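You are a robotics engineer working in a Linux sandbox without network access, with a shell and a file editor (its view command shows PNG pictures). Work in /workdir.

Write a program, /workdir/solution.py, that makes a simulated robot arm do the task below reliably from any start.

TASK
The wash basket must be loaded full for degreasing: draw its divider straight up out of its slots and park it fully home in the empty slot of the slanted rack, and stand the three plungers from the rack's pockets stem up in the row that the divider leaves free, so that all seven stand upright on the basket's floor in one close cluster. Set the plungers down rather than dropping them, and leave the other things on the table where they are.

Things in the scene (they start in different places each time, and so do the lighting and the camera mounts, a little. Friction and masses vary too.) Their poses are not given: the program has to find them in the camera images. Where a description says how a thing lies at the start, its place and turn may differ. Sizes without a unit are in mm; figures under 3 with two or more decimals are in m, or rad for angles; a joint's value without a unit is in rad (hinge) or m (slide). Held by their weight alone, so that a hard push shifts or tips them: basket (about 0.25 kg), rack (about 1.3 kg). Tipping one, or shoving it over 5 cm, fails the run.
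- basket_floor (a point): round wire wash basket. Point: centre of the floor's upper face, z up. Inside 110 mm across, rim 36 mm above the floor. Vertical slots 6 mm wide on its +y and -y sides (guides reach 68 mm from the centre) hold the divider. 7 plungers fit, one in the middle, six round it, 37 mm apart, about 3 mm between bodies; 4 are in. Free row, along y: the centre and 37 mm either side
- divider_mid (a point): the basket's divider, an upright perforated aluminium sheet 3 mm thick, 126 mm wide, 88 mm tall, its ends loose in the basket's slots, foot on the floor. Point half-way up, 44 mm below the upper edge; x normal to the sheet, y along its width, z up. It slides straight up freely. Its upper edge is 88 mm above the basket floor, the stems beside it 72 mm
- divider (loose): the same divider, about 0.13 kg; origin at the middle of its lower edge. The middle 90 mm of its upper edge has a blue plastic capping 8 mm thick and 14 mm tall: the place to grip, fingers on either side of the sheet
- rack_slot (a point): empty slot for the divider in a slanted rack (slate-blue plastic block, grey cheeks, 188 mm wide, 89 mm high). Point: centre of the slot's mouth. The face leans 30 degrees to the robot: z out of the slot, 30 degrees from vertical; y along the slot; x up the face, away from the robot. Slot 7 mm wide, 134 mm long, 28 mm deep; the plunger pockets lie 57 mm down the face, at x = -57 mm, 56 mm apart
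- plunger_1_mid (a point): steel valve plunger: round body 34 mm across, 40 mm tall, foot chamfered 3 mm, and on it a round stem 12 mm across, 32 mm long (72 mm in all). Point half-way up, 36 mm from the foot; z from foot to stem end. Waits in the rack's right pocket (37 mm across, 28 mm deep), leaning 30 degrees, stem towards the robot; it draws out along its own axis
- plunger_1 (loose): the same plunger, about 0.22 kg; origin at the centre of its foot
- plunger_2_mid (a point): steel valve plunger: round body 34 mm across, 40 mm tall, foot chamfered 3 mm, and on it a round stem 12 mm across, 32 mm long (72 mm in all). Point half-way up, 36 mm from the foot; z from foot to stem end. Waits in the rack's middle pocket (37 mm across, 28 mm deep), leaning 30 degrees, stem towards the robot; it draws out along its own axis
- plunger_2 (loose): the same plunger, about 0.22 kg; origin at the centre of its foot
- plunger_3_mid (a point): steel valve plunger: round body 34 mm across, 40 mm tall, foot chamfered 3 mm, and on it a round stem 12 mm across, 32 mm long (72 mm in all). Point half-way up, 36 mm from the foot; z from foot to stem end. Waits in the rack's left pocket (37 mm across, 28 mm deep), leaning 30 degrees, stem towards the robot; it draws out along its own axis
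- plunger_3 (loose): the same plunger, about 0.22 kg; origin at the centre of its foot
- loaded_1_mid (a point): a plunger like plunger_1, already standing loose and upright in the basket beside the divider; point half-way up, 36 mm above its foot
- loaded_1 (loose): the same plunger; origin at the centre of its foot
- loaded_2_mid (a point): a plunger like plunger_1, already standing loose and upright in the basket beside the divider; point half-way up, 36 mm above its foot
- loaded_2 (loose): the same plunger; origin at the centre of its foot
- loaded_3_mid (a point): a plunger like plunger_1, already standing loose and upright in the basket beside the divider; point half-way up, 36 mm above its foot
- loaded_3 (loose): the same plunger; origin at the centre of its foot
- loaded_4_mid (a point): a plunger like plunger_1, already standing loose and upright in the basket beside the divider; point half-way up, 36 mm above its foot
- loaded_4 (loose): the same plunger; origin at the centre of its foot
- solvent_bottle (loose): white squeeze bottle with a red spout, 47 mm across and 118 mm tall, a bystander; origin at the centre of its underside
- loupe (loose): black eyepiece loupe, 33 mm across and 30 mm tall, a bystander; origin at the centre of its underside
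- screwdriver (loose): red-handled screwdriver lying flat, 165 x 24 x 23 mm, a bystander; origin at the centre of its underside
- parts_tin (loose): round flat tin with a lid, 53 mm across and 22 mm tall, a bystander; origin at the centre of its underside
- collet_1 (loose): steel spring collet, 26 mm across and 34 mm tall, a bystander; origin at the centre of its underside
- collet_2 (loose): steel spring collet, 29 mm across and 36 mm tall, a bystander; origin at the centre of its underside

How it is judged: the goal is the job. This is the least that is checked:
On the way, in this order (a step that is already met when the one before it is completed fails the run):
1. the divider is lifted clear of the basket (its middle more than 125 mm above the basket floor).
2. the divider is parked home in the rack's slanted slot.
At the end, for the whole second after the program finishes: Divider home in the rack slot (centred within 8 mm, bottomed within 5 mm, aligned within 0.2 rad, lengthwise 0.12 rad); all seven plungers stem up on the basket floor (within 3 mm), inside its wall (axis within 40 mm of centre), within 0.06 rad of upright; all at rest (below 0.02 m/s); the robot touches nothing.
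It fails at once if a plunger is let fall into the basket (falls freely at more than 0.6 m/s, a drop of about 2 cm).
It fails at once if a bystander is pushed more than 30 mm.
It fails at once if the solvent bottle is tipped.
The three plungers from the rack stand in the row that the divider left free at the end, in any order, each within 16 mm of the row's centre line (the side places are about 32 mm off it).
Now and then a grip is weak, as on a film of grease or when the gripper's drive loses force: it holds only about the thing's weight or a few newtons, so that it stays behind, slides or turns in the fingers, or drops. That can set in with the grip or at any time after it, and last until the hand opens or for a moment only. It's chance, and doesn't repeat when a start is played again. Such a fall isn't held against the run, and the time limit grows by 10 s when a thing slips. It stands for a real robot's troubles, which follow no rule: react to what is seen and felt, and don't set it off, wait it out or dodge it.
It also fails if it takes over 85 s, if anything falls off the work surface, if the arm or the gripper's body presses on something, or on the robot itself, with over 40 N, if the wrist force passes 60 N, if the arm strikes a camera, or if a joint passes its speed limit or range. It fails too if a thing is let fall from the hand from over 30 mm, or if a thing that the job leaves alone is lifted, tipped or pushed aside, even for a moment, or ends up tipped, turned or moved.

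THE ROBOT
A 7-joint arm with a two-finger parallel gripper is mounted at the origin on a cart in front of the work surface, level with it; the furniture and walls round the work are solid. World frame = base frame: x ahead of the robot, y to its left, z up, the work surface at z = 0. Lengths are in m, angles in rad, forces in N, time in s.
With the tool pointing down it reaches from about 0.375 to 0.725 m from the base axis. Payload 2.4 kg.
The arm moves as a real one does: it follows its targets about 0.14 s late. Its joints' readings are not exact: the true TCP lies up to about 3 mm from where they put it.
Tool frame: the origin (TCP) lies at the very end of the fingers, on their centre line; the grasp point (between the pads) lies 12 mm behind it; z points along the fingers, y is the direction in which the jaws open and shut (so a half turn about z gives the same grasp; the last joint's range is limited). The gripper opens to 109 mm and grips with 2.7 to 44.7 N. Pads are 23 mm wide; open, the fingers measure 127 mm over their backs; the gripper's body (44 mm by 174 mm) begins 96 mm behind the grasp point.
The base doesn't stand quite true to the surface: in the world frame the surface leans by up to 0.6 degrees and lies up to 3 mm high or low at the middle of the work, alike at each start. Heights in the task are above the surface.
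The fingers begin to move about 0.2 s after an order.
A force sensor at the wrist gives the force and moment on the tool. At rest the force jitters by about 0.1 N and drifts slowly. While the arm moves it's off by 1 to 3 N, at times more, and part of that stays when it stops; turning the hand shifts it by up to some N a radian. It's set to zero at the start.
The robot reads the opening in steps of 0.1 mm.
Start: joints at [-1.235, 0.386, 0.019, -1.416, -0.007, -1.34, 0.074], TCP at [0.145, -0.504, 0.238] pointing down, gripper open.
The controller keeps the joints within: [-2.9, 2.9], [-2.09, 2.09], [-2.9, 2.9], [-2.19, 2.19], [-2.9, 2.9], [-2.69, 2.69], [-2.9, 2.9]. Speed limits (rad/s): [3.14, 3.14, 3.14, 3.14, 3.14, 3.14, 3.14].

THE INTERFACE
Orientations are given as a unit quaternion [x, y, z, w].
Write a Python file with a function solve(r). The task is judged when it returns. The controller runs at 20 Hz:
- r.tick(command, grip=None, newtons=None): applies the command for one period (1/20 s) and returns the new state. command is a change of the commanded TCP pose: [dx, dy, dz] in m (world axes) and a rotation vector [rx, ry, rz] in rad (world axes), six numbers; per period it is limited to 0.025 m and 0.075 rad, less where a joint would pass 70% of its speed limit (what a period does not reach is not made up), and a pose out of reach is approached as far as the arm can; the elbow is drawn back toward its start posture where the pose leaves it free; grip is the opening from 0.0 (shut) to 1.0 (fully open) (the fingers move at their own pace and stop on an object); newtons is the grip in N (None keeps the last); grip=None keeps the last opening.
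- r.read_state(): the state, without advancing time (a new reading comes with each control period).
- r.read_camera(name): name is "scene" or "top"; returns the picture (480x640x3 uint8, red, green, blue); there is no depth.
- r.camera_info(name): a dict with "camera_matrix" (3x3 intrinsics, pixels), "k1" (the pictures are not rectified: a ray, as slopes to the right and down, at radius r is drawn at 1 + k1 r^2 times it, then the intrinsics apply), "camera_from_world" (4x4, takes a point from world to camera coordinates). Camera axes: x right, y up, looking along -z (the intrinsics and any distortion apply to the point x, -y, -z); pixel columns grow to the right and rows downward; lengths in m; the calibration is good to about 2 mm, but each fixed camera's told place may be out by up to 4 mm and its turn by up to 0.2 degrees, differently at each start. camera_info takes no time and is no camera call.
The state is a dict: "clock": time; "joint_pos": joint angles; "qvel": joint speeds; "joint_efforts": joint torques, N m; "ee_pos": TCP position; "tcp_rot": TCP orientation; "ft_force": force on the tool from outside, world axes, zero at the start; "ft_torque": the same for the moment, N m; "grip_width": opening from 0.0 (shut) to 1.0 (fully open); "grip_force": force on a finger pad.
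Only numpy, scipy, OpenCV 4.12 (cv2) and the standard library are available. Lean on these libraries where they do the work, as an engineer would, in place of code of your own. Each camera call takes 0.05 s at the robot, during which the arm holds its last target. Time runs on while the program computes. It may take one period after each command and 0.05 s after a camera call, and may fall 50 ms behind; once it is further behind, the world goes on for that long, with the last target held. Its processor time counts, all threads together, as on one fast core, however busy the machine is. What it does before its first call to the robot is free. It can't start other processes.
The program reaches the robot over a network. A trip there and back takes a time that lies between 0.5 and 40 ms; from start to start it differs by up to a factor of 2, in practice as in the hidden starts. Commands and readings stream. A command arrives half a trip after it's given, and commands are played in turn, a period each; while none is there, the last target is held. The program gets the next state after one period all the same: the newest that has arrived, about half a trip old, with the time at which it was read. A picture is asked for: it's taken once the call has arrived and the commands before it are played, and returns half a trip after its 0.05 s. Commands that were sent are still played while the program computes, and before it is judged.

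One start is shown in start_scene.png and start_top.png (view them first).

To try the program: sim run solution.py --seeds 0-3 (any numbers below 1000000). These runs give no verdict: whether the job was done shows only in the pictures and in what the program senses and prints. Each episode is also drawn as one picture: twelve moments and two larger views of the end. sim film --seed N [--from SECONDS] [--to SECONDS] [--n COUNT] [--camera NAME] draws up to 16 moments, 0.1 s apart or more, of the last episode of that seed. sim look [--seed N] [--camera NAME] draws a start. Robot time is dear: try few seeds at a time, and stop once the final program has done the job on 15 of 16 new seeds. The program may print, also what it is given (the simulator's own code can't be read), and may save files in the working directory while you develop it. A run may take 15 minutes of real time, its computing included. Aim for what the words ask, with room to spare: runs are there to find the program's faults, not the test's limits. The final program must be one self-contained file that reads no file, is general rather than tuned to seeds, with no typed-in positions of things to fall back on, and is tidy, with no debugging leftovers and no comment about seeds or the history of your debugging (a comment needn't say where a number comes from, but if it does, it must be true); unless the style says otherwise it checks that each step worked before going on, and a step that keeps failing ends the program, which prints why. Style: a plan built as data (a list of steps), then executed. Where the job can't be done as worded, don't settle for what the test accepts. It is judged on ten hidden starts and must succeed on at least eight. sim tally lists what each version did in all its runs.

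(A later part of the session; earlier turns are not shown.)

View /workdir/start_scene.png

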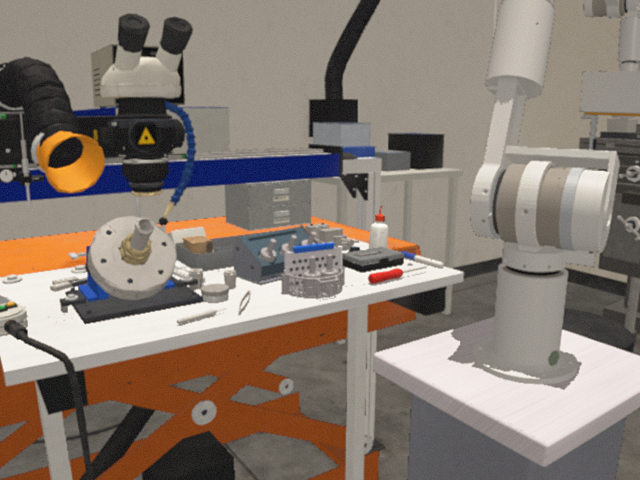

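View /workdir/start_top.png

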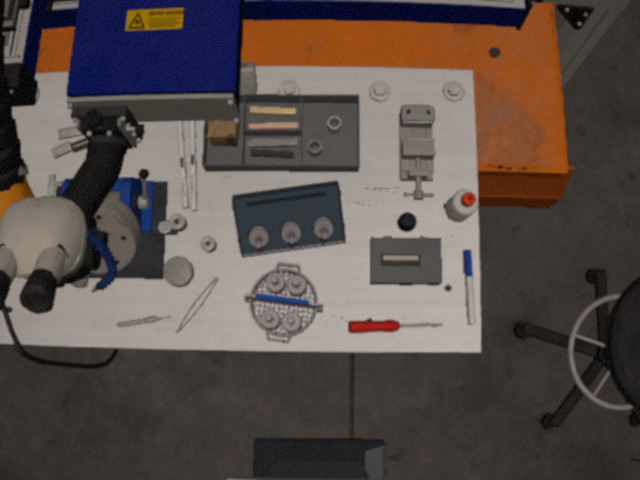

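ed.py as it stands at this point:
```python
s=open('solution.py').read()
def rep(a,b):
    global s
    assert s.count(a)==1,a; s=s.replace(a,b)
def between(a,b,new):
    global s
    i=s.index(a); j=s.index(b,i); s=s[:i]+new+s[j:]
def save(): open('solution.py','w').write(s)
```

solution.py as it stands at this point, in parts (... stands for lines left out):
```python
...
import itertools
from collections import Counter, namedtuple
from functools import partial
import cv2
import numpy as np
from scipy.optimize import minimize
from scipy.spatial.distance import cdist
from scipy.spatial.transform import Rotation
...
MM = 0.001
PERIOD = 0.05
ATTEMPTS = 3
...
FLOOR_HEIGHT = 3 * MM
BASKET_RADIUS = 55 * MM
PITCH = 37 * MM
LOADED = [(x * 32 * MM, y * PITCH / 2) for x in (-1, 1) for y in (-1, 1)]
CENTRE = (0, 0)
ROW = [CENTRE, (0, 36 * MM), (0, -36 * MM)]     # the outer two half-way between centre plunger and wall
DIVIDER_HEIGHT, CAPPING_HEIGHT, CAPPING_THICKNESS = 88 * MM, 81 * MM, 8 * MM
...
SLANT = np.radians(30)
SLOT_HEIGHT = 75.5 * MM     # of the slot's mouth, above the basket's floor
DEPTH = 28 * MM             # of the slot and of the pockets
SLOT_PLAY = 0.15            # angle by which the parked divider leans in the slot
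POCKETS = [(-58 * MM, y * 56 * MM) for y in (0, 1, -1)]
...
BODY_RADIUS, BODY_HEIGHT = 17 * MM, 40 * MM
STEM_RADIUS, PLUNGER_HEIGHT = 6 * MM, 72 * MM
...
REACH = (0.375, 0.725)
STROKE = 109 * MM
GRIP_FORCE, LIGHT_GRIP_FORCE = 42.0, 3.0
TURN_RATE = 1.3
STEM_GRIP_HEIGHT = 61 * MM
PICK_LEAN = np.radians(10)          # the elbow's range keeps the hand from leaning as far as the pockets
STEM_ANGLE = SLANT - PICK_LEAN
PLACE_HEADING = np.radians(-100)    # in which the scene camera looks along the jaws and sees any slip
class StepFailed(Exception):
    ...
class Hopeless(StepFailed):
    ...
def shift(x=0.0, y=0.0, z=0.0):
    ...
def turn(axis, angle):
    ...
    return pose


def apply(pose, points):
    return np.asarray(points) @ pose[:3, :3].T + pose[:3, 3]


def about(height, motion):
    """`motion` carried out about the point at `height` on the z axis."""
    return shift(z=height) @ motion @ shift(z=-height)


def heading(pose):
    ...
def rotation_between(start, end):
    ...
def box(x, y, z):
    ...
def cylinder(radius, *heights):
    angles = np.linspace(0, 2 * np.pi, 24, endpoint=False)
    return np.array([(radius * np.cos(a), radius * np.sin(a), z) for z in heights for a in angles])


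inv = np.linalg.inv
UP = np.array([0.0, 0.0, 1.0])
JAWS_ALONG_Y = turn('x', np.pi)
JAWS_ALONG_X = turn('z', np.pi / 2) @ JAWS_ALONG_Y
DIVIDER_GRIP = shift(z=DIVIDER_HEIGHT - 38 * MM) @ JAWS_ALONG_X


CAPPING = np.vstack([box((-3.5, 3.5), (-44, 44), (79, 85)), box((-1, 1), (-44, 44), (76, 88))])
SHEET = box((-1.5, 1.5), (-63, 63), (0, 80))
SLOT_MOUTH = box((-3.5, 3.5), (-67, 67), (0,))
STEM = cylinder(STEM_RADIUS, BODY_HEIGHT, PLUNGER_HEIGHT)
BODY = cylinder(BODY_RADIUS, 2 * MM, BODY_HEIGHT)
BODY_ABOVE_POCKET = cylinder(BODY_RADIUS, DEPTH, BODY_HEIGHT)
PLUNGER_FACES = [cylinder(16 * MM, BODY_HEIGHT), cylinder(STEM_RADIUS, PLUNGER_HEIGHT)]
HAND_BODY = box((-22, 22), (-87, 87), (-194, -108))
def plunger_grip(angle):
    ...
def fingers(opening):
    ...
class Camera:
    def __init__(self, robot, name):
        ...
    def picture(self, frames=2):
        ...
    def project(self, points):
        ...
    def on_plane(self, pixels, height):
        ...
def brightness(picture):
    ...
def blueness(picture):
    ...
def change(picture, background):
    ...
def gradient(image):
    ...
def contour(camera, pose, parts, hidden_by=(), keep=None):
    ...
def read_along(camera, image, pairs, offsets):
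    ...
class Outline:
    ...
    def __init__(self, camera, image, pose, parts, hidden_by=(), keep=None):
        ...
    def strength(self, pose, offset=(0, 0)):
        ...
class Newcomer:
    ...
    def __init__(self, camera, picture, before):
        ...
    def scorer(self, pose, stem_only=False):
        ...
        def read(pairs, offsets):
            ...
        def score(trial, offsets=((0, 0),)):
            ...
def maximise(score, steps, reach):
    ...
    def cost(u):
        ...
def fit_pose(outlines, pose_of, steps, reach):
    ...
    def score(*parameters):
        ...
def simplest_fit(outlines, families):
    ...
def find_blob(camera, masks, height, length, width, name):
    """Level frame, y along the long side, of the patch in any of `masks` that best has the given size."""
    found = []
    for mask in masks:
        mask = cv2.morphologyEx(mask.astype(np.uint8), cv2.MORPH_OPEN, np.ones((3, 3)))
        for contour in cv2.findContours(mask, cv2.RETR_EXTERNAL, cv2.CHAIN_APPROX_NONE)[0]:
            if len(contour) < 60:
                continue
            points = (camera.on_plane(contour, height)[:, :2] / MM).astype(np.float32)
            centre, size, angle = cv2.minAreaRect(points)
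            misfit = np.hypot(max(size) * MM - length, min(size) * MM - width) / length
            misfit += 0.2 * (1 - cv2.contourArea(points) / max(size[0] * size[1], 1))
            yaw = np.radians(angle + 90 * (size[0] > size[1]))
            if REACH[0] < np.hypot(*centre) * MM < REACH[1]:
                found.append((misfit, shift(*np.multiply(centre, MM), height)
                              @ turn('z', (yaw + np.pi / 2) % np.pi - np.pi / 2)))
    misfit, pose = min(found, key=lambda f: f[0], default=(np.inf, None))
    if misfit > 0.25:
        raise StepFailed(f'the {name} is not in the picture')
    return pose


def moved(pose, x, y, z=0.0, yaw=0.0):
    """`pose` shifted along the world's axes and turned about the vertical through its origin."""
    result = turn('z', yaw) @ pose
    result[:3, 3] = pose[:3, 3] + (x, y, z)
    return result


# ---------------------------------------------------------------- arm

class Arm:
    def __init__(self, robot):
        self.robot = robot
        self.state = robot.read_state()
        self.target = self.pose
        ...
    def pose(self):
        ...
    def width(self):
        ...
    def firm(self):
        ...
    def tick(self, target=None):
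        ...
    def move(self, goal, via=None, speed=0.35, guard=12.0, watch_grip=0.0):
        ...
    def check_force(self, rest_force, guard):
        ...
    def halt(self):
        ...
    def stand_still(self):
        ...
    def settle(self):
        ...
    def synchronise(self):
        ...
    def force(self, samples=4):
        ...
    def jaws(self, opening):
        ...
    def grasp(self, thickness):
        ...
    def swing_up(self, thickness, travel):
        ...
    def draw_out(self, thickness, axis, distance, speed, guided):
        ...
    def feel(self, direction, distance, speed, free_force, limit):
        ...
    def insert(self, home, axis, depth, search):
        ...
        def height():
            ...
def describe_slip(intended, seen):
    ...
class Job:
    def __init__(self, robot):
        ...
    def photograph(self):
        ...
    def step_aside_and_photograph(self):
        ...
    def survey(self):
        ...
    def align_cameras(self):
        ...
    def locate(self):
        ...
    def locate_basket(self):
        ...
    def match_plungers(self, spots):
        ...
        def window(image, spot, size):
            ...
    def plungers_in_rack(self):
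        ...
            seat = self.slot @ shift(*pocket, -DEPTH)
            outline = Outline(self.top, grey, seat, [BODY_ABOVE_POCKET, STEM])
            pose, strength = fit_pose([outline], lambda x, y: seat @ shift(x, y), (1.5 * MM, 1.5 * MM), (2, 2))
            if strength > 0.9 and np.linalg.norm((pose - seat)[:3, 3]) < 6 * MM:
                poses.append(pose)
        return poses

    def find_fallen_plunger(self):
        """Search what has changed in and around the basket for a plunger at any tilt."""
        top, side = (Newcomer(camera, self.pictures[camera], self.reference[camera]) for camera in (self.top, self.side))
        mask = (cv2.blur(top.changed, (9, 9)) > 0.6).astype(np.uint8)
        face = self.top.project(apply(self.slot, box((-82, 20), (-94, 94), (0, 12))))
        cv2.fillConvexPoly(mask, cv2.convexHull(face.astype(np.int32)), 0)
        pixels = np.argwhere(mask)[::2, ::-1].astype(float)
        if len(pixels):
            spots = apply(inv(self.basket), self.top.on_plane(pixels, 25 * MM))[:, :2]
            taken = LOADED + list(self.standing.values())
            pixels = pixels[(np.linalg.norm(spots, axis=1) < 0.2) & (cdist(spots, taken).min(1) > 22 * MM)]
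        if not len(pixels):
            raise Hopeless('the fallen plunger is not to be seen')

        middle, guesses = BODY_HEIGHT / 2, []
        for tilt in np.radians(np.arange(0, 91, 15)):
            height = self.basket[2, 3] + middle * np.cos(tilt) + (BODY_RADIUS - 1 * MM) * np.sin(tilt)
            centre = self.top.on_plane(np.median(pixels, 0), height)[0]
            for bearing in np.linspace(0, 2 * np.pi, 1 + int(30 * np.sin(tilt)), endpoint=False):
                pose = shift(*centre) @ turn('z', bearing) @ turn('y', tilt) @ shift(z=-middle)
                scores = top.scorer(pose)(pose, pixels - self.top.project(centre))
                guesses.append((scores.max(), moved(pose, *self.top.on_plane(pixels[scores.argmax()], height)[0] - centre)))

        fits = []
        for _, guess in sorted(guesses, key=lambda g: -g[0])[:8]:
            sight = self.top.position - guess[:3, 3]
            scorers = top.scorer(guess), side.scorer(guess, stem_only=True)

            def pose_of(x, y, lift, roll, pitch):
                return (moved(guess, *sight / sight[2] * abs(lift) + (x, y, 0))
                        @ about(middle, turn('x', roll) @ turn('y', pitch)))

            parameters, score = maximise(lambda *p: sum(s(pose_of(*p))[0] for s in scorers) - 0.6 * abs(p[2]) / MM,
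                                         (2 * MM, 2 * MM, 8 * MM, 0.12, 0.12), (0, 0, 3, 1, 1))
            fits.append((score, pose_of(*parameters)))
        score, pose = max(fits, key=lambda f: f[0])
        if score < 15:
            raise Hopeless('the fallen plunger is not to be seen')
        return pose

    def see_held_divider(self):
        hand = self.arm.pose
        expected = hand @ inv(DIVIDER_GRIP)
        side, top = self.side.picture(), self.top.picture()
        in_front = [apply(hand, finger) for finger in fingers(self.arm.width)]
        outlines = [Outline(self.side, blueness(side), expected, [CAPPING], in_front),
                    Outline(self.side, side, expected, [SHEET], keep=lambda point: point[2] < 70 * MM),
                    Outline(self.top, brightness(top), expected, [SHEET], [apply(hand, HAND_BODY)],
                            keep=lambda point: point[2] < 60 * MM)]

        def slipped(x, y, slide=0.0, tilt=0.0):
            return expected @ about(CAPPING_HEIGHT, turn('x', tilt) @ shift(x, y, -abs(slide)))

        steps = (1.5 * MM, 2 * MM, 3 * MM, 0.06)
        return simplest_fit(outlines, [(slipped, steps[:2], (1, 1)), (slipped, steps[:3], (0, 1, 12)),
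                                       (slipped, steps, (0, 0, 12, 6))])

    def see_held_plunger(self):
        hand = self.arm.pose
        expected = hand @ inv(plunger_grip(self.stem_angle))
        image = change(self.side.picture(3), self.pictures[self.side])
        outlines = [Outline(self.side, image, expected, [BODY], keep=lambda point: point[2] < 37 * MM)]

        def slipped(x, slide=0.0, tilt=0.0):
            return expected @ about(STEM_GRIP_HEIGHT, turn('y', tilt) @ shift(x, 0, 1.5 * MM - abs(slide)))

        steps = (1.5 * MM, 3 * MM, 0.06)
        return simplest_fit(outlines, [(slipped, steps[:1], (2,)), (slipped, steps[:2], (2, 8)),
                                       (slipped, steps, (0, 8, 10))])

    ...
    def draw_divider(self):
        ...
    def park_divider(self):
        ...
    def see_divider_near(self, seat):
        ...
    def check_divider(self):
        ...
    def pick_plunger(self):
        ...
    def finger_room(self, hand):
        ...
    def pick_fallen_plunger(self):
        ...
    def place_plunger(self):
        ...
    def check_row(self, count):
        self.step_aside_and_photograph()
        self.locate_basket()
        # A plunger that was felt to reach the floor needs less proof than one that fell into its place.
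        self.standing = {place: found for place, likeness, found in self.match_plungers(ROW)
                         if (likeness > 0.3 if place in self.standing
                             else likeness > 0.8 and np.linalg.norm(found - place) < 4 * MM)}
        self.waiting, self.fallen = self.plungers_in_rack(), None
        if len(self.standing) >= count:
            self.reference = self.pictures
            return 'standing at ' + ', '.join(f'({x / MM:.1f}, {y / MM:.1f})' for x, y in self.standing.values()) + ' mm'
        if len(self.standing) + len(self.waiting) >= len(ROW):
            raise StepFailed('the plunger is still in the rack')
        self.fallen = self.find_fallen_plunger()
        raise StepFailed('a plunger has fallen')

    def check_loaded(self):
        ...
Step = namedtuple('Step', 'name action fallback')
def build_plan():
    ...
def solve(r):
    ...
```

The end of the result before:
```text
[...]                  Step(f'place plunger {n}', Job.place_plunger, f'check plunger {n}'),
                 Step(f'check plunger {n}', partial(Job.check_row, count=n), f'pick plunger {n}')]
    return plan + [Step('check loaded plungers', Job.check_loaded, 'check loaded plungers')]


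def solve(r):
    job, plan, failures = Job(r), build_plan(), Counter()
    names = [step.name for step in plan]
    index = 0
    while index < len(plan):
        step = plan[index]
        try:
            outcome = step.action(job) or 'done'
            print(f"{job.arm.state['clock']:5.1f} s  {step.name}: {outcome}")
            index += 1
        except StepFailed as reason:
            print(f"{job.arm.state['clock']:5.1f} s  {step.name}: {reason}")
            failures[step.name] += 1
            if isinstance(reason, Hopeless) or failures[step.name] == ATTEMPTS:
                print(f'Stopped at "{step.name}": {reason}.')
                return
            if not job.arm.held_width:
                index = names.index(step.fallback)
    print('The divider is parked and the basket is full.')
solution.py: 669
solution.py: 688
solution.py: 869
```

```bash
cd /workdir; python3 - <<'E'
from ed import *
import ed
i=ed.s.index("def moved("); j=ed.s.index("# ---------------------------------------------------------------- arm"); m=ed.s[i:j]; ed.s=ed.s[:i]+ed.s[j:]
rep("def about(",m+"def about(")
rep("for contour in cv2.findContours","for border in cv2.findContours"); rep("len(contour) < 60","len(border) < 60"); rep("on_plane(contour, height)","on_plane(border, height)")
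rep("JAWS_ALONG_X\n\n\nCAPPING =","JAWS_ALONG_X\n\n# Convex shapes as the cameras see them, each in the frame of the thing it belongs to\nCAPPING =")
rep("shift(x, 0, 1.5 * MM - abs(slide))","shift(x, 0, -abs(slide))")
between("    def find_fallen_plunger","        fits = []",'''    def guess_fallen_plunger(self, evidence):
        """Poses at which a plunger may rest on the table or the basket's floor, the likeliest first."""
        mask = (cv2.blur(evidence.changed, (9, 9)) > 0.6).astype(np.uint8)
        rack_face = self.top.project(apply(self.slot, box((-82, 20), (-94, 94), (0, 12))))
        cv2.fillConvexPoly(mask, cv2.convexHull(rack_face.astype(np.int32)), 0)
        pixels = np.argwhere(mask)[::2, ::-1].astype(float)
        if len(pixels):
            spots = apply(inv(self.basket), self.top.on_plane(pixels, 25 * MM))[:, :2]
            taken = LOADED + list(self.standing.values())
            pixels = pixels[(np.linalg.norm(spots, axis=1) < 0.2) & (cdist(spots, taken).min(1) > 22 * MM)]
        if not len(pixels):
            return []
        guesses = []
        for tilt in np.radians(np.arange(0, 91, 15)):
            height = self.basket[2, 3] + BODY_HEIGHT / 2 * np.cos(tilt) + (BODY_RADIUS - 1 * MM) * np.sin(tilt)
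            centre = self.top.on_plane(np.median(pixels, 0), height)[0]
            for bearing in np.linspace(0, 2 * np.pi, 1 + int(30 * np.sin(tilt)), endpoint=False):
                pose = shift(*centre) @ turn('z', bearing) @ turn('y', tilt) @ shift(z=-BODY_HEIGHT / 2)
                scores = evidence.scorer(pose)(pose, pixels - self.top.project(centre))
                best = self.top.on_plane(pixels[scores.argmax()], height)[0]
                guesses.append((scores.max(), moved(pose, *best - centre)))
        return [pose for _, pose in sorted(guesses, key=lambda guess: -guess[0])]

    def find_fallen_plunger(self):
        """Search what has changed in and around the basket for a plunger at any tilt."""
        top, side = (Newcomer(camera, picture, self.reference[camera]) for camera, picture in self.pictures.items())
''')
rep("        for _, guess in sorted(guesses, key=lambda g: -g[0])[:8]:","        for guess in self.guess_fallen_plunger(top)[:8]:")
rep("about(middle, turn","about(BODY_HEIGHT / 2, turn")
rep("score, pose = max(fits, key=lambda f: f[0])","score, pose = max(fits, key=lambda f: f[0], default=(0, None))")
rep("""            return 'standing at ' + ', '.join(f'({x / MM:.1f}, {y / MM:.1f})' for x, y in self.standing.values()) + ' mm'""","""            spots = ', '.join(f'({x / MM:.1f}, {y / MM:.1f})' for x, y in self.standing.values())
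            return f'standing at {spots} mm from the centre'""")
rep('''    def see_held_divider(self):
''','''    def see_held_divider(self):
        """Where the divider really is: the leaning hand droops a little, and it may have slipped."""
''')
rep('''    def see_held_plunger(self):
''','''    def see_held_plunger(self):
        """Where the plunger really is: the leaning hand droops a little, and it may have slipped."""
''')
save()
E
awk 'length>120{print FILENAME": "FNR}' solution.py; sed -n '/^class Arm/,/def match_plungers/p' solution.py; sim run solution.py --seeds 100-107
```

```text
class Arm:
    def __init__(self, robot):
        self.robot = robot
        self.state = robot.read_state()
        self.target = self.pose
        self.opening, self.grip_force = STROKE, GRIP_FORCE
        self.held_width = 0.0

    @property
    def pose(self):
        pose = shift(*self.state['ee_pos'])
        pose[:3, :3] = Rotation.from_quat(self.state['tcp_rot']).as_matrix()
        return pose

    @property
    def width(self):
        return self.state['grip_width'] * STROKE

    @property
    def firm(self):
        return self.state['grip_force'] > 0.9 * GRIP_FORCE

    def tick(self, target=None):
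        target = self.target if target is None else target
        command = np.r_[target[:3, 3] - self.target[:3, 3], rotation_between(self.target, target)]
        self.state = self.robot.tick(command, self.opening / STROKE, self.grip_force)
        self.target = target
        if self.width < 0.5 * self.held_width:
            self.held_width = 0.0
            raise StepFailed('it slipped out of the fingers')

    def move(self, goal, via=None, speed=0.35, guard=12.0, watch_grip=0.0):
        """Move to `goal` with ramped speed; a `via` point bends the path towards itself.

        A force over `guard` ends the move, as does a weakening grip within the first `watch_grip` m.
        """
        start, rest_force = self.target, self.state['ft_force']
        a, c = start[:3, 3], goal[:3, 3]
        b = (a + c) / 2 if via is None else via
        knots = np.linspace(0, 1, 41)[:, None]
        curve = (1 - knots) ** 2 * a + 2 * knots * (1 - knots) * b + knots ** 2 * c
        way = np.r_[0, np.cumsum(np.linalg.norm(np.diff(curve, axis=0), axis=1))]
        rotation = rotation_between(start, goal)
        cruise = max(way[-1] / speed, np.linalg.norm(rotation) / TURN_RATE, np.sqrt(way[-1] / 0.6), PERIOD)
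        count = int(np.ceil(cruise / PERIOD))
        rates = np.convolve(np.ones(count), np.ones(min(count, 7)))
        for u in np.cumsum(rates) / rates.sum():
            pose = shift(*(np.interp(u * way[-1], way, values) for values in curve.T))
            pose[:3, :3] = Rotation.from_rotvec(u * rotation).as_matrix() @ start[:3, :3]
            self.tick(pose)
            self.check_force(rest_force, guard)
            if u * way[-1] < watch_grip and not self.firm:
                self.halt()
                raise StepFailed('the grip weakened')

    def check_force(self, rest_force, guard):
        force = self.state['ft_force']
        if np.linalg.norm(force - rest_force) > guard and np.linalg.norm(force) > np.linalg.norm(rest_force):
            self.halt()
            self.tick(moved(self.target, *force / np.linalg.norm(force) * 2 * MM))
            raise StepFailed('the hand met an obstacle')

    def halt(self):
        """Give up the way that the hand still lags behind its target."""
        self.tick(moved(self.target, *np.clip((self.pose - self.target)[:3, 3], -0.014, 0.014)))

    def stand_still(self):
        for count in range(16):
            before = self.pose
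            self.tick()
            self.check_force(np.zeros(3), 14.0)
            if count >= 3 and np.linalg.norm(self.pose[:3, 3] - before[:3, 3]) < 0.12 * MM:
                break

    def settle(self):
        """Wait until the hand stands still, and make up any way that the controller has left out."""
        self.stand_still()
        goal = self.target
        if np.linalg.norm((self.pose - goal)[:3, 3]) > 3 * MM:
            self.synchronise()
            self.move(goal)
            self.stand_still()

    def synchronise(self):
        """Take the resting hand's pose as the controller's target."""
        for _ in range(3):
            self.stand_still()
        self.target = self.pose

    def force(self, samples=4):
        readings = []
        for _ in range(samples):
            self.tick()
            readings.append(self.state['ft_force'])
        return np.mean(readings, 0)

    def jaws(self, opening):
        """Open or shut the jaws and wait until they have stopped."""
        self.opening, self.held_width = opening, 0.0
        for count in range(30):
            before = self.width
            self.tick()
            if count >= 6 and abs(self.width - before) < 0.15 * MM:
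                break

    def grasp(self, thickness):
        opening = self.opening
        self.jaws(0)
        if abs(self.width - thickness) > 2.5 * MM:
            self.jaws(opening)
            raise StepFailed('the jaws did not close on it')
        self.held_width = self.width

    def swing_up(self, thickness, travel):
        """Grip a thing and raise it by `travel` so lightly that its weight turns it between the pads."""
        self.grasp(thickness)
        self.grip_force = LIGHT_GRIP_FORCE
        try:
            self.stand_still()
            self.move(moved(self.target, *travel), speed=0.05, guard=9.0)
            self.stand_still()
        finally:
            self.grip_force = GRIP_FORCE
        self.stand_still()

    def draw_out(self, thickness, axis, distance, speed, guided):
        """Grip a thing and draw it along `axis` out of its seat, which guides it for the first `guided` m.

        If the grip gives way on that stretch, the thing is put back and gripped anew.
        """
        seat, opening, empty_force = self.target, self.opening, self.state['ft_force']
        for _ in range(ATTEMPTS):
            self.grasp(thickness)
            try:
                self.move(moved(seat, *axis * distance), speed=speed, guard=9.0, watch_grip=guided)
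                return
            except StepFailed as reason:
                if not self.held_width:
                    raise
                print(f'Putting it back for a new grip: {reason}.')
            self.held_width = 0.0
            self.feel(-axis, (self.target - seat)[:3, 3] @ axis, 0.05, empty_force, 2.0)
            self.jaws(opening)
            self.move(seat, speed=0.08, guard=6.0)
            self.settle()
        raise StepFailed('the jaws got no firm hold')

    def feel(self, direction, distance, speed, free_force, limit):
        """Advance, yielding sideways. Returns the force that stopped the hand, or None."""
        count = max(1, int(np.ceil(distance / (speed * PERIOD))))
        for _ in range(count):
            contact = self.state['ft_force'] - free_force
            resistance = -contact @ direction
            if resistance > limit + 25 * speed:
                self.halt()
                contact = self.force(3) - free_force
                if -contact @ direction > 0.6 * limit:
                    return contact
                continue
            sideways = contact + resistance * direction
            size = np.linalg.norm(sideways)
            give = sideways / max(size, 1e-6) * np.clip((size - 1.2) * 0.06, 0, 0.3) * MM
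            self.tick(moved(self.target, *(direction * distance / count + give)))
        return None

    def insert(self, home, axis, depth, search):
        """Lower the held thing along `axis` into an opening `depth` deep, until it stands on the bottom.

        `home` is where the hand should then be. If the thing lands on the opening's edge, it
        is moved the way the edge pushes it, or else by the next of the `search` offsets.
        """
        def height():
            return (self.target - home)[:3, 3] @ axis

        self.move(moved(home, *axis * (depth + 4 * MM)))
        self.settle()
        free_force, search, last_stop = self.force(), list(search), np.inf
        for _ in range(9):
            contact = None
            for end, speed in ((depth - 7 * MM, 0.015), (4 * MM, 0.035), (-12 * MM, 0.01)):
                if contact is None and height() > end:
                    contact = self.feel(-axis, height() - end, speed, free_force, 2.0)
            stop = height()
            # Deep in the opening, two stops at one height are the bottom, met early by a thing that has slid.
            if stop < 4 * MM or (stop < depth - 10 * MM and abs(stop - last_stop) < 1.5 * MM):
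                self.tick(moved(self.target, *axis * 0.5 * MM))
                return
            last_stop = stop
            push = contact - (contact @ axis) * axis
            if np.linalg.norm(push) > max(1.0, 0.35 * contact @ axis):
                sidestep = push / np.linalg.norm(push) * 1.2 * MM
            elif stop < depth - 10 * MM:
                sidestep = np.zeros(3)
            elif search:
                sidestep = search.pop(0) + stop * axis - (self.target - home)[:3, 3]
            else:
                break
            self.move(moved(self.target, *axis * 3 * MM))
            self.move(moved(self.target, *sidestep))
            self.settle()
            free_force = self.force()
        self.move(moved(self.target, *axis * (depth + 10 * MM - height())), speed=0.1)
        raise StepFailed('it would not go in')


# ---------------------------------------------------------------- job

def describe_slip(intended, seen):
    """A note on how far the grip that was seen differs from the intended one, if it does."""
    slide, angle = (seen - intended)[2, 3], np.linalg.norm(rotation_between(intended, seen))
    if slide > 4 * MM or angle > 0.05:
        return f'done, after it had slid {slide / MM:.0f} mm and turned {angle:.2f} rad in the fingers'
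    return None


class Job:
    def __init__(self, robot):
        self.arm = Arm(robot)
        self.top, self.side = Camera(robot, 'top'), Camera(robot, 'scene')
        self.pictures = {}          # the latest pictures without the arm in them
        self.basket = self.slot = self.divider = None
        self.waiting = []           # poses of the plungers in the rack
        self.fallen = None          # pose of a plunger that has fallen
        self.reference = {}         # such pictures from when everything was last in order
        self.aside = None           # where the hand is out of the cameras' way
        self.stem_angle = STEM_ANGLE
        self.standing = {}          # filled places of the row: where their plungers stand

    # -- looking

    def photograph(self):
        self.pictures = {camera: camera.picture(3) for camera in (self.top, self.side)}

    def step_aside_and_photograph(self):
        arm = self.arm
        arm.opening = max(arm.opening, 24 * MM)
        arm.move(arm.target @ shift(z=-45 * MM))
        arm.move(self.aside, via=np.r_[arm.target[:2, 3], max(0.2, arm.target[2, 3])], speed=0.42)
        for _ in range(3):
            arm.tick()
        self.photograph()

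    def survey(self):
        """Find the basket and the rack roughly, as patches of the right size that are bluer than their surroundings."""
        self.photograph()
        red, green, blue = np.moveaxis(cv2.GaussianBlur(self.pictures[self.top], (0, 0), 0.8) + 5, 2, 0)
        capping = find_blob(self.top, [blue > ratio * red for ratio in (1.4, 1.7, 2.1)],
                            FLOOR_HEIGHT + DIVIDER_HEIGHT, 90 * MM, 9 * MM, 'divider')
        self.basket = capping @ shift(z=-DIVIDER_HEIGHT)
        rack = find_blob(self.top, [green + blue > ratio * red for ratio in np.arange(1.9, 2.7, 0.06)],
                         FLOOR_HEIGHT + SLOT_HEIGHT, 180 * MM, 100 * MM, 'rack')
        self.slot = rack @ shift(x=33 * MM) @ turn('y', -SLANT)

    def align_cameras(self):
        """Show the hand to both cameras and shift each picture so that it agrees with the arm."""
        arm = self.arm
        backdrop = apply(self.slot, (-22 * MM, 0, 0))
        end = self.top.on_plane(self.top.project(backdrop), 0.13 + 194 * MM)[0]
        arm.opening = 50 * MM
        arm.move(shift(*end[:2], 0.13) @ turn('z', 0.2) @ shift(x=-87 * MM) @ JAWS_ALONG_X)
        arm.synchronise()
        hand = arm.pose
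        half = arm.width / MM / 2
        far = -np.sign(apply(inv(hand), self.side.position)[1])
        pad = box((-11.5, 11.5), (far * half, far * (half + 2)), (-56, 0))
        outlines = [Outline(self.top, brightness(self.top.picture()), hand, [HAND_BODY],
                            keep=lambda point: far * point[1] > 55 * MM),
                    Outline(self.side, -brightness(self.side.picture()), hand, [pad])]
        for outline in outlines:
            offset, strength = maximise(lambda *o: outline.strength(hand, o).mean(), (1.5, 1.5), (5, 5))
            if strength < 1.0:
                raise StepFailed(f'the {outline.camera.name} camera does not see the hand')
            outline.camera.matrix[:2, 2] += offset

    def locate(self):
        """Fit the divider, the basket and the rack to the pictures of the survey."""
        outlines = [Outline(camera, blueness(picture), self.basket, [CAPPING])
                    for camera, picture in self.pictures.items()]
        rough, _ = fit_pose(outlines[:1], lambda x, y: moved(self.basket, x, y), (3 * MM, 3 * MM), (3, 3))
        self.divider, strength = fit_pose(outlines, lambda *p: moved(rough, *p),
                                          (2 * MM, 2 * MM, 2 * MM, 0.03), (0, 0, 3, 0))
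        if strength < 1.2:
            raise StepFailed('the divider is not seen clearly')
        self.basket = self.divider
        self.locate_basket()

        grey = brightness(self.pictures[self.top])
        rough = moved(self.slot, 0, 0, self.basket[2, 3] + SLOT_HEIGHT - self.slot[2, 3])
        plungers = [apply(shift(*pocket, -DEPTH), part) for pocket in POCKETS for part in (BODY_ABOVE_POCKET, STEM)]
        outlines = [Outline(self.top, grey, rough, plungers), Outline(self.top, -grey, rough, [SLOT_MOUTH])]
        self.slot, strength = fit_pose(outlines, lambda x, y, yaw: moved(rough, x, y, 0, yaw),
                                 (2.5 * MM, 2.5 * MM, 0.03), (5, 5, 1))
        if strength < 1.0:
            raise StepFailed('the rack is not seen clearly')
        self.aside = shift(self.basket[0, 3] - 0.03, min(self.basket[1, 3], self.slot[1, 3]) - 0.3, 0.19) @ JAWS_ALONG_Y

    def locate_basket(self):
        """Centre the basket's frame on the four plungers that stand in it from the start."""
        grey = brightness(self.pictures[self.top])
        outlines = [Outline(self.top, grey, self.basket, [apply(shift(*spot), face) for spot in LOADED])
                    for face in PLUNGER_FACES]
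        pose, strength = fit_pose(outlines, lambda x, y, yaw: moved(self.basket, x, y, 0, yaw),
                                  (2 * MM, 2 * MM, 0.05), (3, 3, 1))
        if strength < 0.6:
            raise StepFailed('the plungers in the basket are not seen clearly')
        self.basket = pose

    def match_plungers(self, spots):
seed 100: ran (63.23 s, 0.17 s of it while the program computed)
  peaks (forces smoothed over 0.04 s; joint_speed as a share of its limit): {'wrist_N': 9.4, 'joint_speed': 0.48}
  printed:
      0.0 s  survey: done
      4.0 s  align cameras: done
      4.0 s  locate: done
      9.2 s  draw divider: done
     14.8 s  park divider: done
     17.0 s  check divider: seen 0.8 mm above home, -0.1 mm along the slot
     22.1 s  pick plunger 1: done
     29.6 s  place plunger 1: done
     31.9 s  check plunger 1: standing at (-1.0, -0.5) mm from the centre
     37.1 s  pick plunger 2: done
     44.6 s  place plunger 2: done
     47.0 s  check plunger 2: standing at (-1.0, -0.5), (-1.0, 36.5) mm from the centre
     52.0 s  pick plunger 3: done
     59.2 s  place plunger 3: done
     61.6 s  check plunger 3: standing at (-1.0, -0.5), (-1.0, 36.5), (-1.0, -35.5) mm from the centre
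     61.6 s  check loaded plungers: done
    The divider is parked and the basket is full.
seed 101: ran (63.23 s, 0.18 s of it while the program computed)
  peaks (forces smoothed over 0.04 s; joint_speed as a share of its limit): {'wrist_N': 6.58, 'joint_speed': 0.48}
  printed:
      0.0 s  survey: done
      3.9 s  align cameras: done
      3.9 s  locate: done
      8.6 s  draw divider: done
     14.3 s  park divider: done
     16.6 s  check divider: seen 1.9 mm above home, 0.9 mm along the slot
     21.8 s  pick plunger 1: done
     29.2 s  place plunger 1: done
     31.6 s  check plunger 1: standing at (-0.5, -2.0) mm from the centre
     37.0 s  pick plunger 2: done
     44.5 s  place plunger 2: done
     46.9 s  check plunger 2: standing at (-0.5, -2.0), (0.0, 33.5) mm from the centre
     52.0 s  pick plunger 3: done
     59.2 s  place plunger 3: done
     61.6 s  check plunger 3: standing at (-0.5, -2.0), (0.0, 33.5), (0.5, -37.5) mm from the centre
     61.6 s  check loaded plungers: done
    The divider is parked and the basket is full.
seed 102: ran (64.96 s, 0.19 s of it while the program computed)
  peaks (forces smoothed over 0.04 s; joint_speed as a share of its limit): {'wrist_N': 7.12, 'joint_speed': 0.48}
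  printed:
      0.0 s  survey: done
      3.9 s  align cameras: done
      3.9 s  locate: done
    Putting it back for a new grip: the grip weakened.
      9.8 s  draw divider: done
     15.4 s  park divider: done
     17.8 s  check divider: seen 0.8 mm above home, -0.1 mm along the slot
     23.1 s  pick plunger 1: done
     30.3 s  place plunger 1: done
     32.7 s  check plunger 1: standing at (-1.5, 1.0) mm from the centre
     37.7 s  pick plunger 2: done
     45.0 s  place plunger 2: done
     47.4 s  check plunger 2: standing at (-1.5, 1.0), (-1.0, 38.0) mm from the centre
    Putting it back for a new grip: the grip weakened.
     53.8 s  pick plunger 3: done
     61.0 s  place plunger 3: done
     63.4 s  check plunger 3: standing at (-1.5, 1.0), (-1.0, 37.5), (-1.5, -34.5) mm from the centre
     63.4 s  check loaded plungers: done
    The divider is parked and the basket is full.
seed 103: ran (63.6 s, 0.23 s of it while the program computed)
  peaks (forces smoothed over 0.04 s; joint_speed as a share of its limit): {'wrist_N': 5.92, 'joint_speed': 0.48}
  printed:
      0.0 s  survey: done
      4.6 s  align cameras: done
      4.6 s  locate: done
      9.5 s  draw divider: done
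     14.9 s  park divider: done
     17.4 s  check divider: seen 1.6 mm above home, 1.0 mm along the slot
     22.7 s  pick plunger 1: done
     29.9 s  place plunger 1: done
     32.3 s  check plunger 1: standing at (0.5, -1.0) mm from the centre
     37.2 s  pick plunger 2: done
     44.7 s  place plunger 2: done
     47.1 s  check plunger 2: standing at (0.5, -1.0), (0.5, 35.0) mm from the centre
     52.3 s  pick plunger 3: done
     59.5 s  place plunger 3: done
     61.9 s  check plunger 3: standing at (0.5, -1.0), (1.0, 35.0), (0.5, -37.5) mm from the centre
     61.9 s  check loaded plungers: done
    The divider is parked and the basket is full.
seed 104: ran (66.76 s, 0.21 s of it while the program computed)
  peaks (forces smoothed over 0.04 s; joint_speed as a share of its limit): {'wrist_N': 5.75, 'joint_speed': 0.5}
  printed:
      0.0 s  survey: done
      4.5 s  align cameras: done
      4.5 s  locate: done
      9.4 s  draw divider: done
     18.5 s  park divider: done
     20.8 s  check divider: seen 0.9 mm above home, 0.0 mm along the slot
     26.1 s  pick plunger 1: done
     33.3 s  place plunger 1: done
     35.7 s  check plunger 1: standing at (-1.0, 0.0) mm from the centre
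     40.8 s  pick plunger 2: done
     48.1 s  place plunger 2: done
     50.5 s  check plunger 2: standing at (-1.0, 0.0), (-0.5, 35.5) mm from the centre
     55.5 s  pick plunger 3: done
     62.8 s  place plunger 3: done
     65.2 s  check plunger 3: standing at (-1.0, 0.0), (-0.5, 35.5), (-0.5, -37.0) mm from the centre
     65.2 s  check loaded plungers: done
    The divider is parked and the basket is full.
seed 105: ran (64.03 s, 0.24 s of it while the program computed)
  peaks (forces smoothed over 0.04 s; joint_speed as a share of its limit): {'wrist_N': 6.95, 'joint_speed': 0.5}
  printed:
      0.0 s  survey: done
      3.9 s  align cameras: done
      3.9 s  locate: done
      9.0 s  draw divider: done
     14.9 s  park divider: done
     17.2 s  check divider: seen 0.3 mm above home, 0.2 mm along the slot
     22.5 s  pick plunger 1: done
     29.7 s  place plunger 1: done
     32.1 s  check plunger 1: standing at (-1.5, 0.5) mm from the centre
     37.4 s  pick plunger 2: done
     44.8 s  place plunger 2: done
     47.2 s  check plunger 2: standing at (-1.5, 0.5), (-0.5, 37.5) mm from the centre
     52.3 s  pick plunger 3: done
     60.0 s  place plunger 3: done
     62.4 s  check plunger 3: standing at (-1.5, 0.5), (-0.5, 37.5), (-1.0, -35.5) mm from the centre
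     62.4 s  check loaded plungers: done
    The divider is parked and the basket is full.
seed 106: ran (65.37 s, 0.18 s of it while the program computed)
  peaks (forces smoothed over 0.04 s; joint_speed as a share of its limit): {'wrist_N': 12.47, 'joint_speed': 0.47}
  printed:
      0.0 s  survey: done
      3.9 s  align cameras: done
      3.9 s  locate: done
      9.0 s  draw divider: done
     14.5 s  park divider: done
     16.9 s  check divider: seen 1.2 mm above home, 2.4 mm along the slot
     22.1 s  pick plunger 1: done
     29.5 s  place plunger 1: done
     31.9 s  check plunger 1: standing at (0.0, 0.0) mm from the centre
    Putting it back for a new grip: the grip weakened.
     39.0 s  pick plunger 2: done
     46.5 s  place plunger 2: done
     48.9 s  check plunger 2: standing at (0.0, 0.0), (-0.5, 38.0) mm from the centre
     53.9 s  pick plunger 3: done
     61.4 s  place plunger 3: done
     63.8 s  check plunger 3: standing at (0.0, 0.0), (-0.5, 38.0), (0.0, -37.0) mm from the centre
     63.8 s  check loaded plungers: done
    The divider is parked and the basket is full.
seed 107: ran (63.18 s, 0.2 s of it while the program computed)
  peaks (forces smoothed over 0.04 s; joint_speed as a share of its limit): {'wrist_N': 7.08, 'joint_speed': 0.49}
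  printed:
      0.0 s  survey: done
      3.9 s  align cameras: done
      3.9 s  locate: done
      8.6 s  draw divider: done
     14.3 s  park divider: done
     16.5 s  check divider: seen 0.8 mm above home, -0.0 mm along the slot
     21.7 s  pick plunger 1: done
     29.1 s  place plunger 1: done
     31.5 s  check plunger 1: standing at (0.0, -0.5) mm from the centre
     37.0 s  pick plunger 2: done
     44.5 s  place plunger 2: done
     46.9 s  check plunger 2: standing at (0.0, -0.5), (0.0, 37.0) mm from the centre
     51.9 s  pick plunger 3: done
     59.2 s  place plunger 3: done
     61.6 s  check plunger 3: standing at (0.0, -0.5), (0.5, 37.0), (0.0, -36.5) mm from the centre
     61.6 s  check loaded plungers: done
    The divider is parked and the basket is full.
seed 100 drawn, picture: /workdir/pics/film_50_100.png
seed 101 drawn, picture: /workdir/pics/film_50_101.png
seed 102 drawn, picture: /workdir/pics/film_50_102.png
seed 103 drawn, picture: /workdir/pics/film_50_103.png
seed 104 drawn, picture: /workdir/pics/film_50_104.png
seed 105 drawn, picture: /workdir/pics/film_50_105.png
seed 106 drawn, picture: /workdir/pics/film_50_106.png
seed 107 drawn, picture: /workdir/pics/film_50_107.png
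8 run
```

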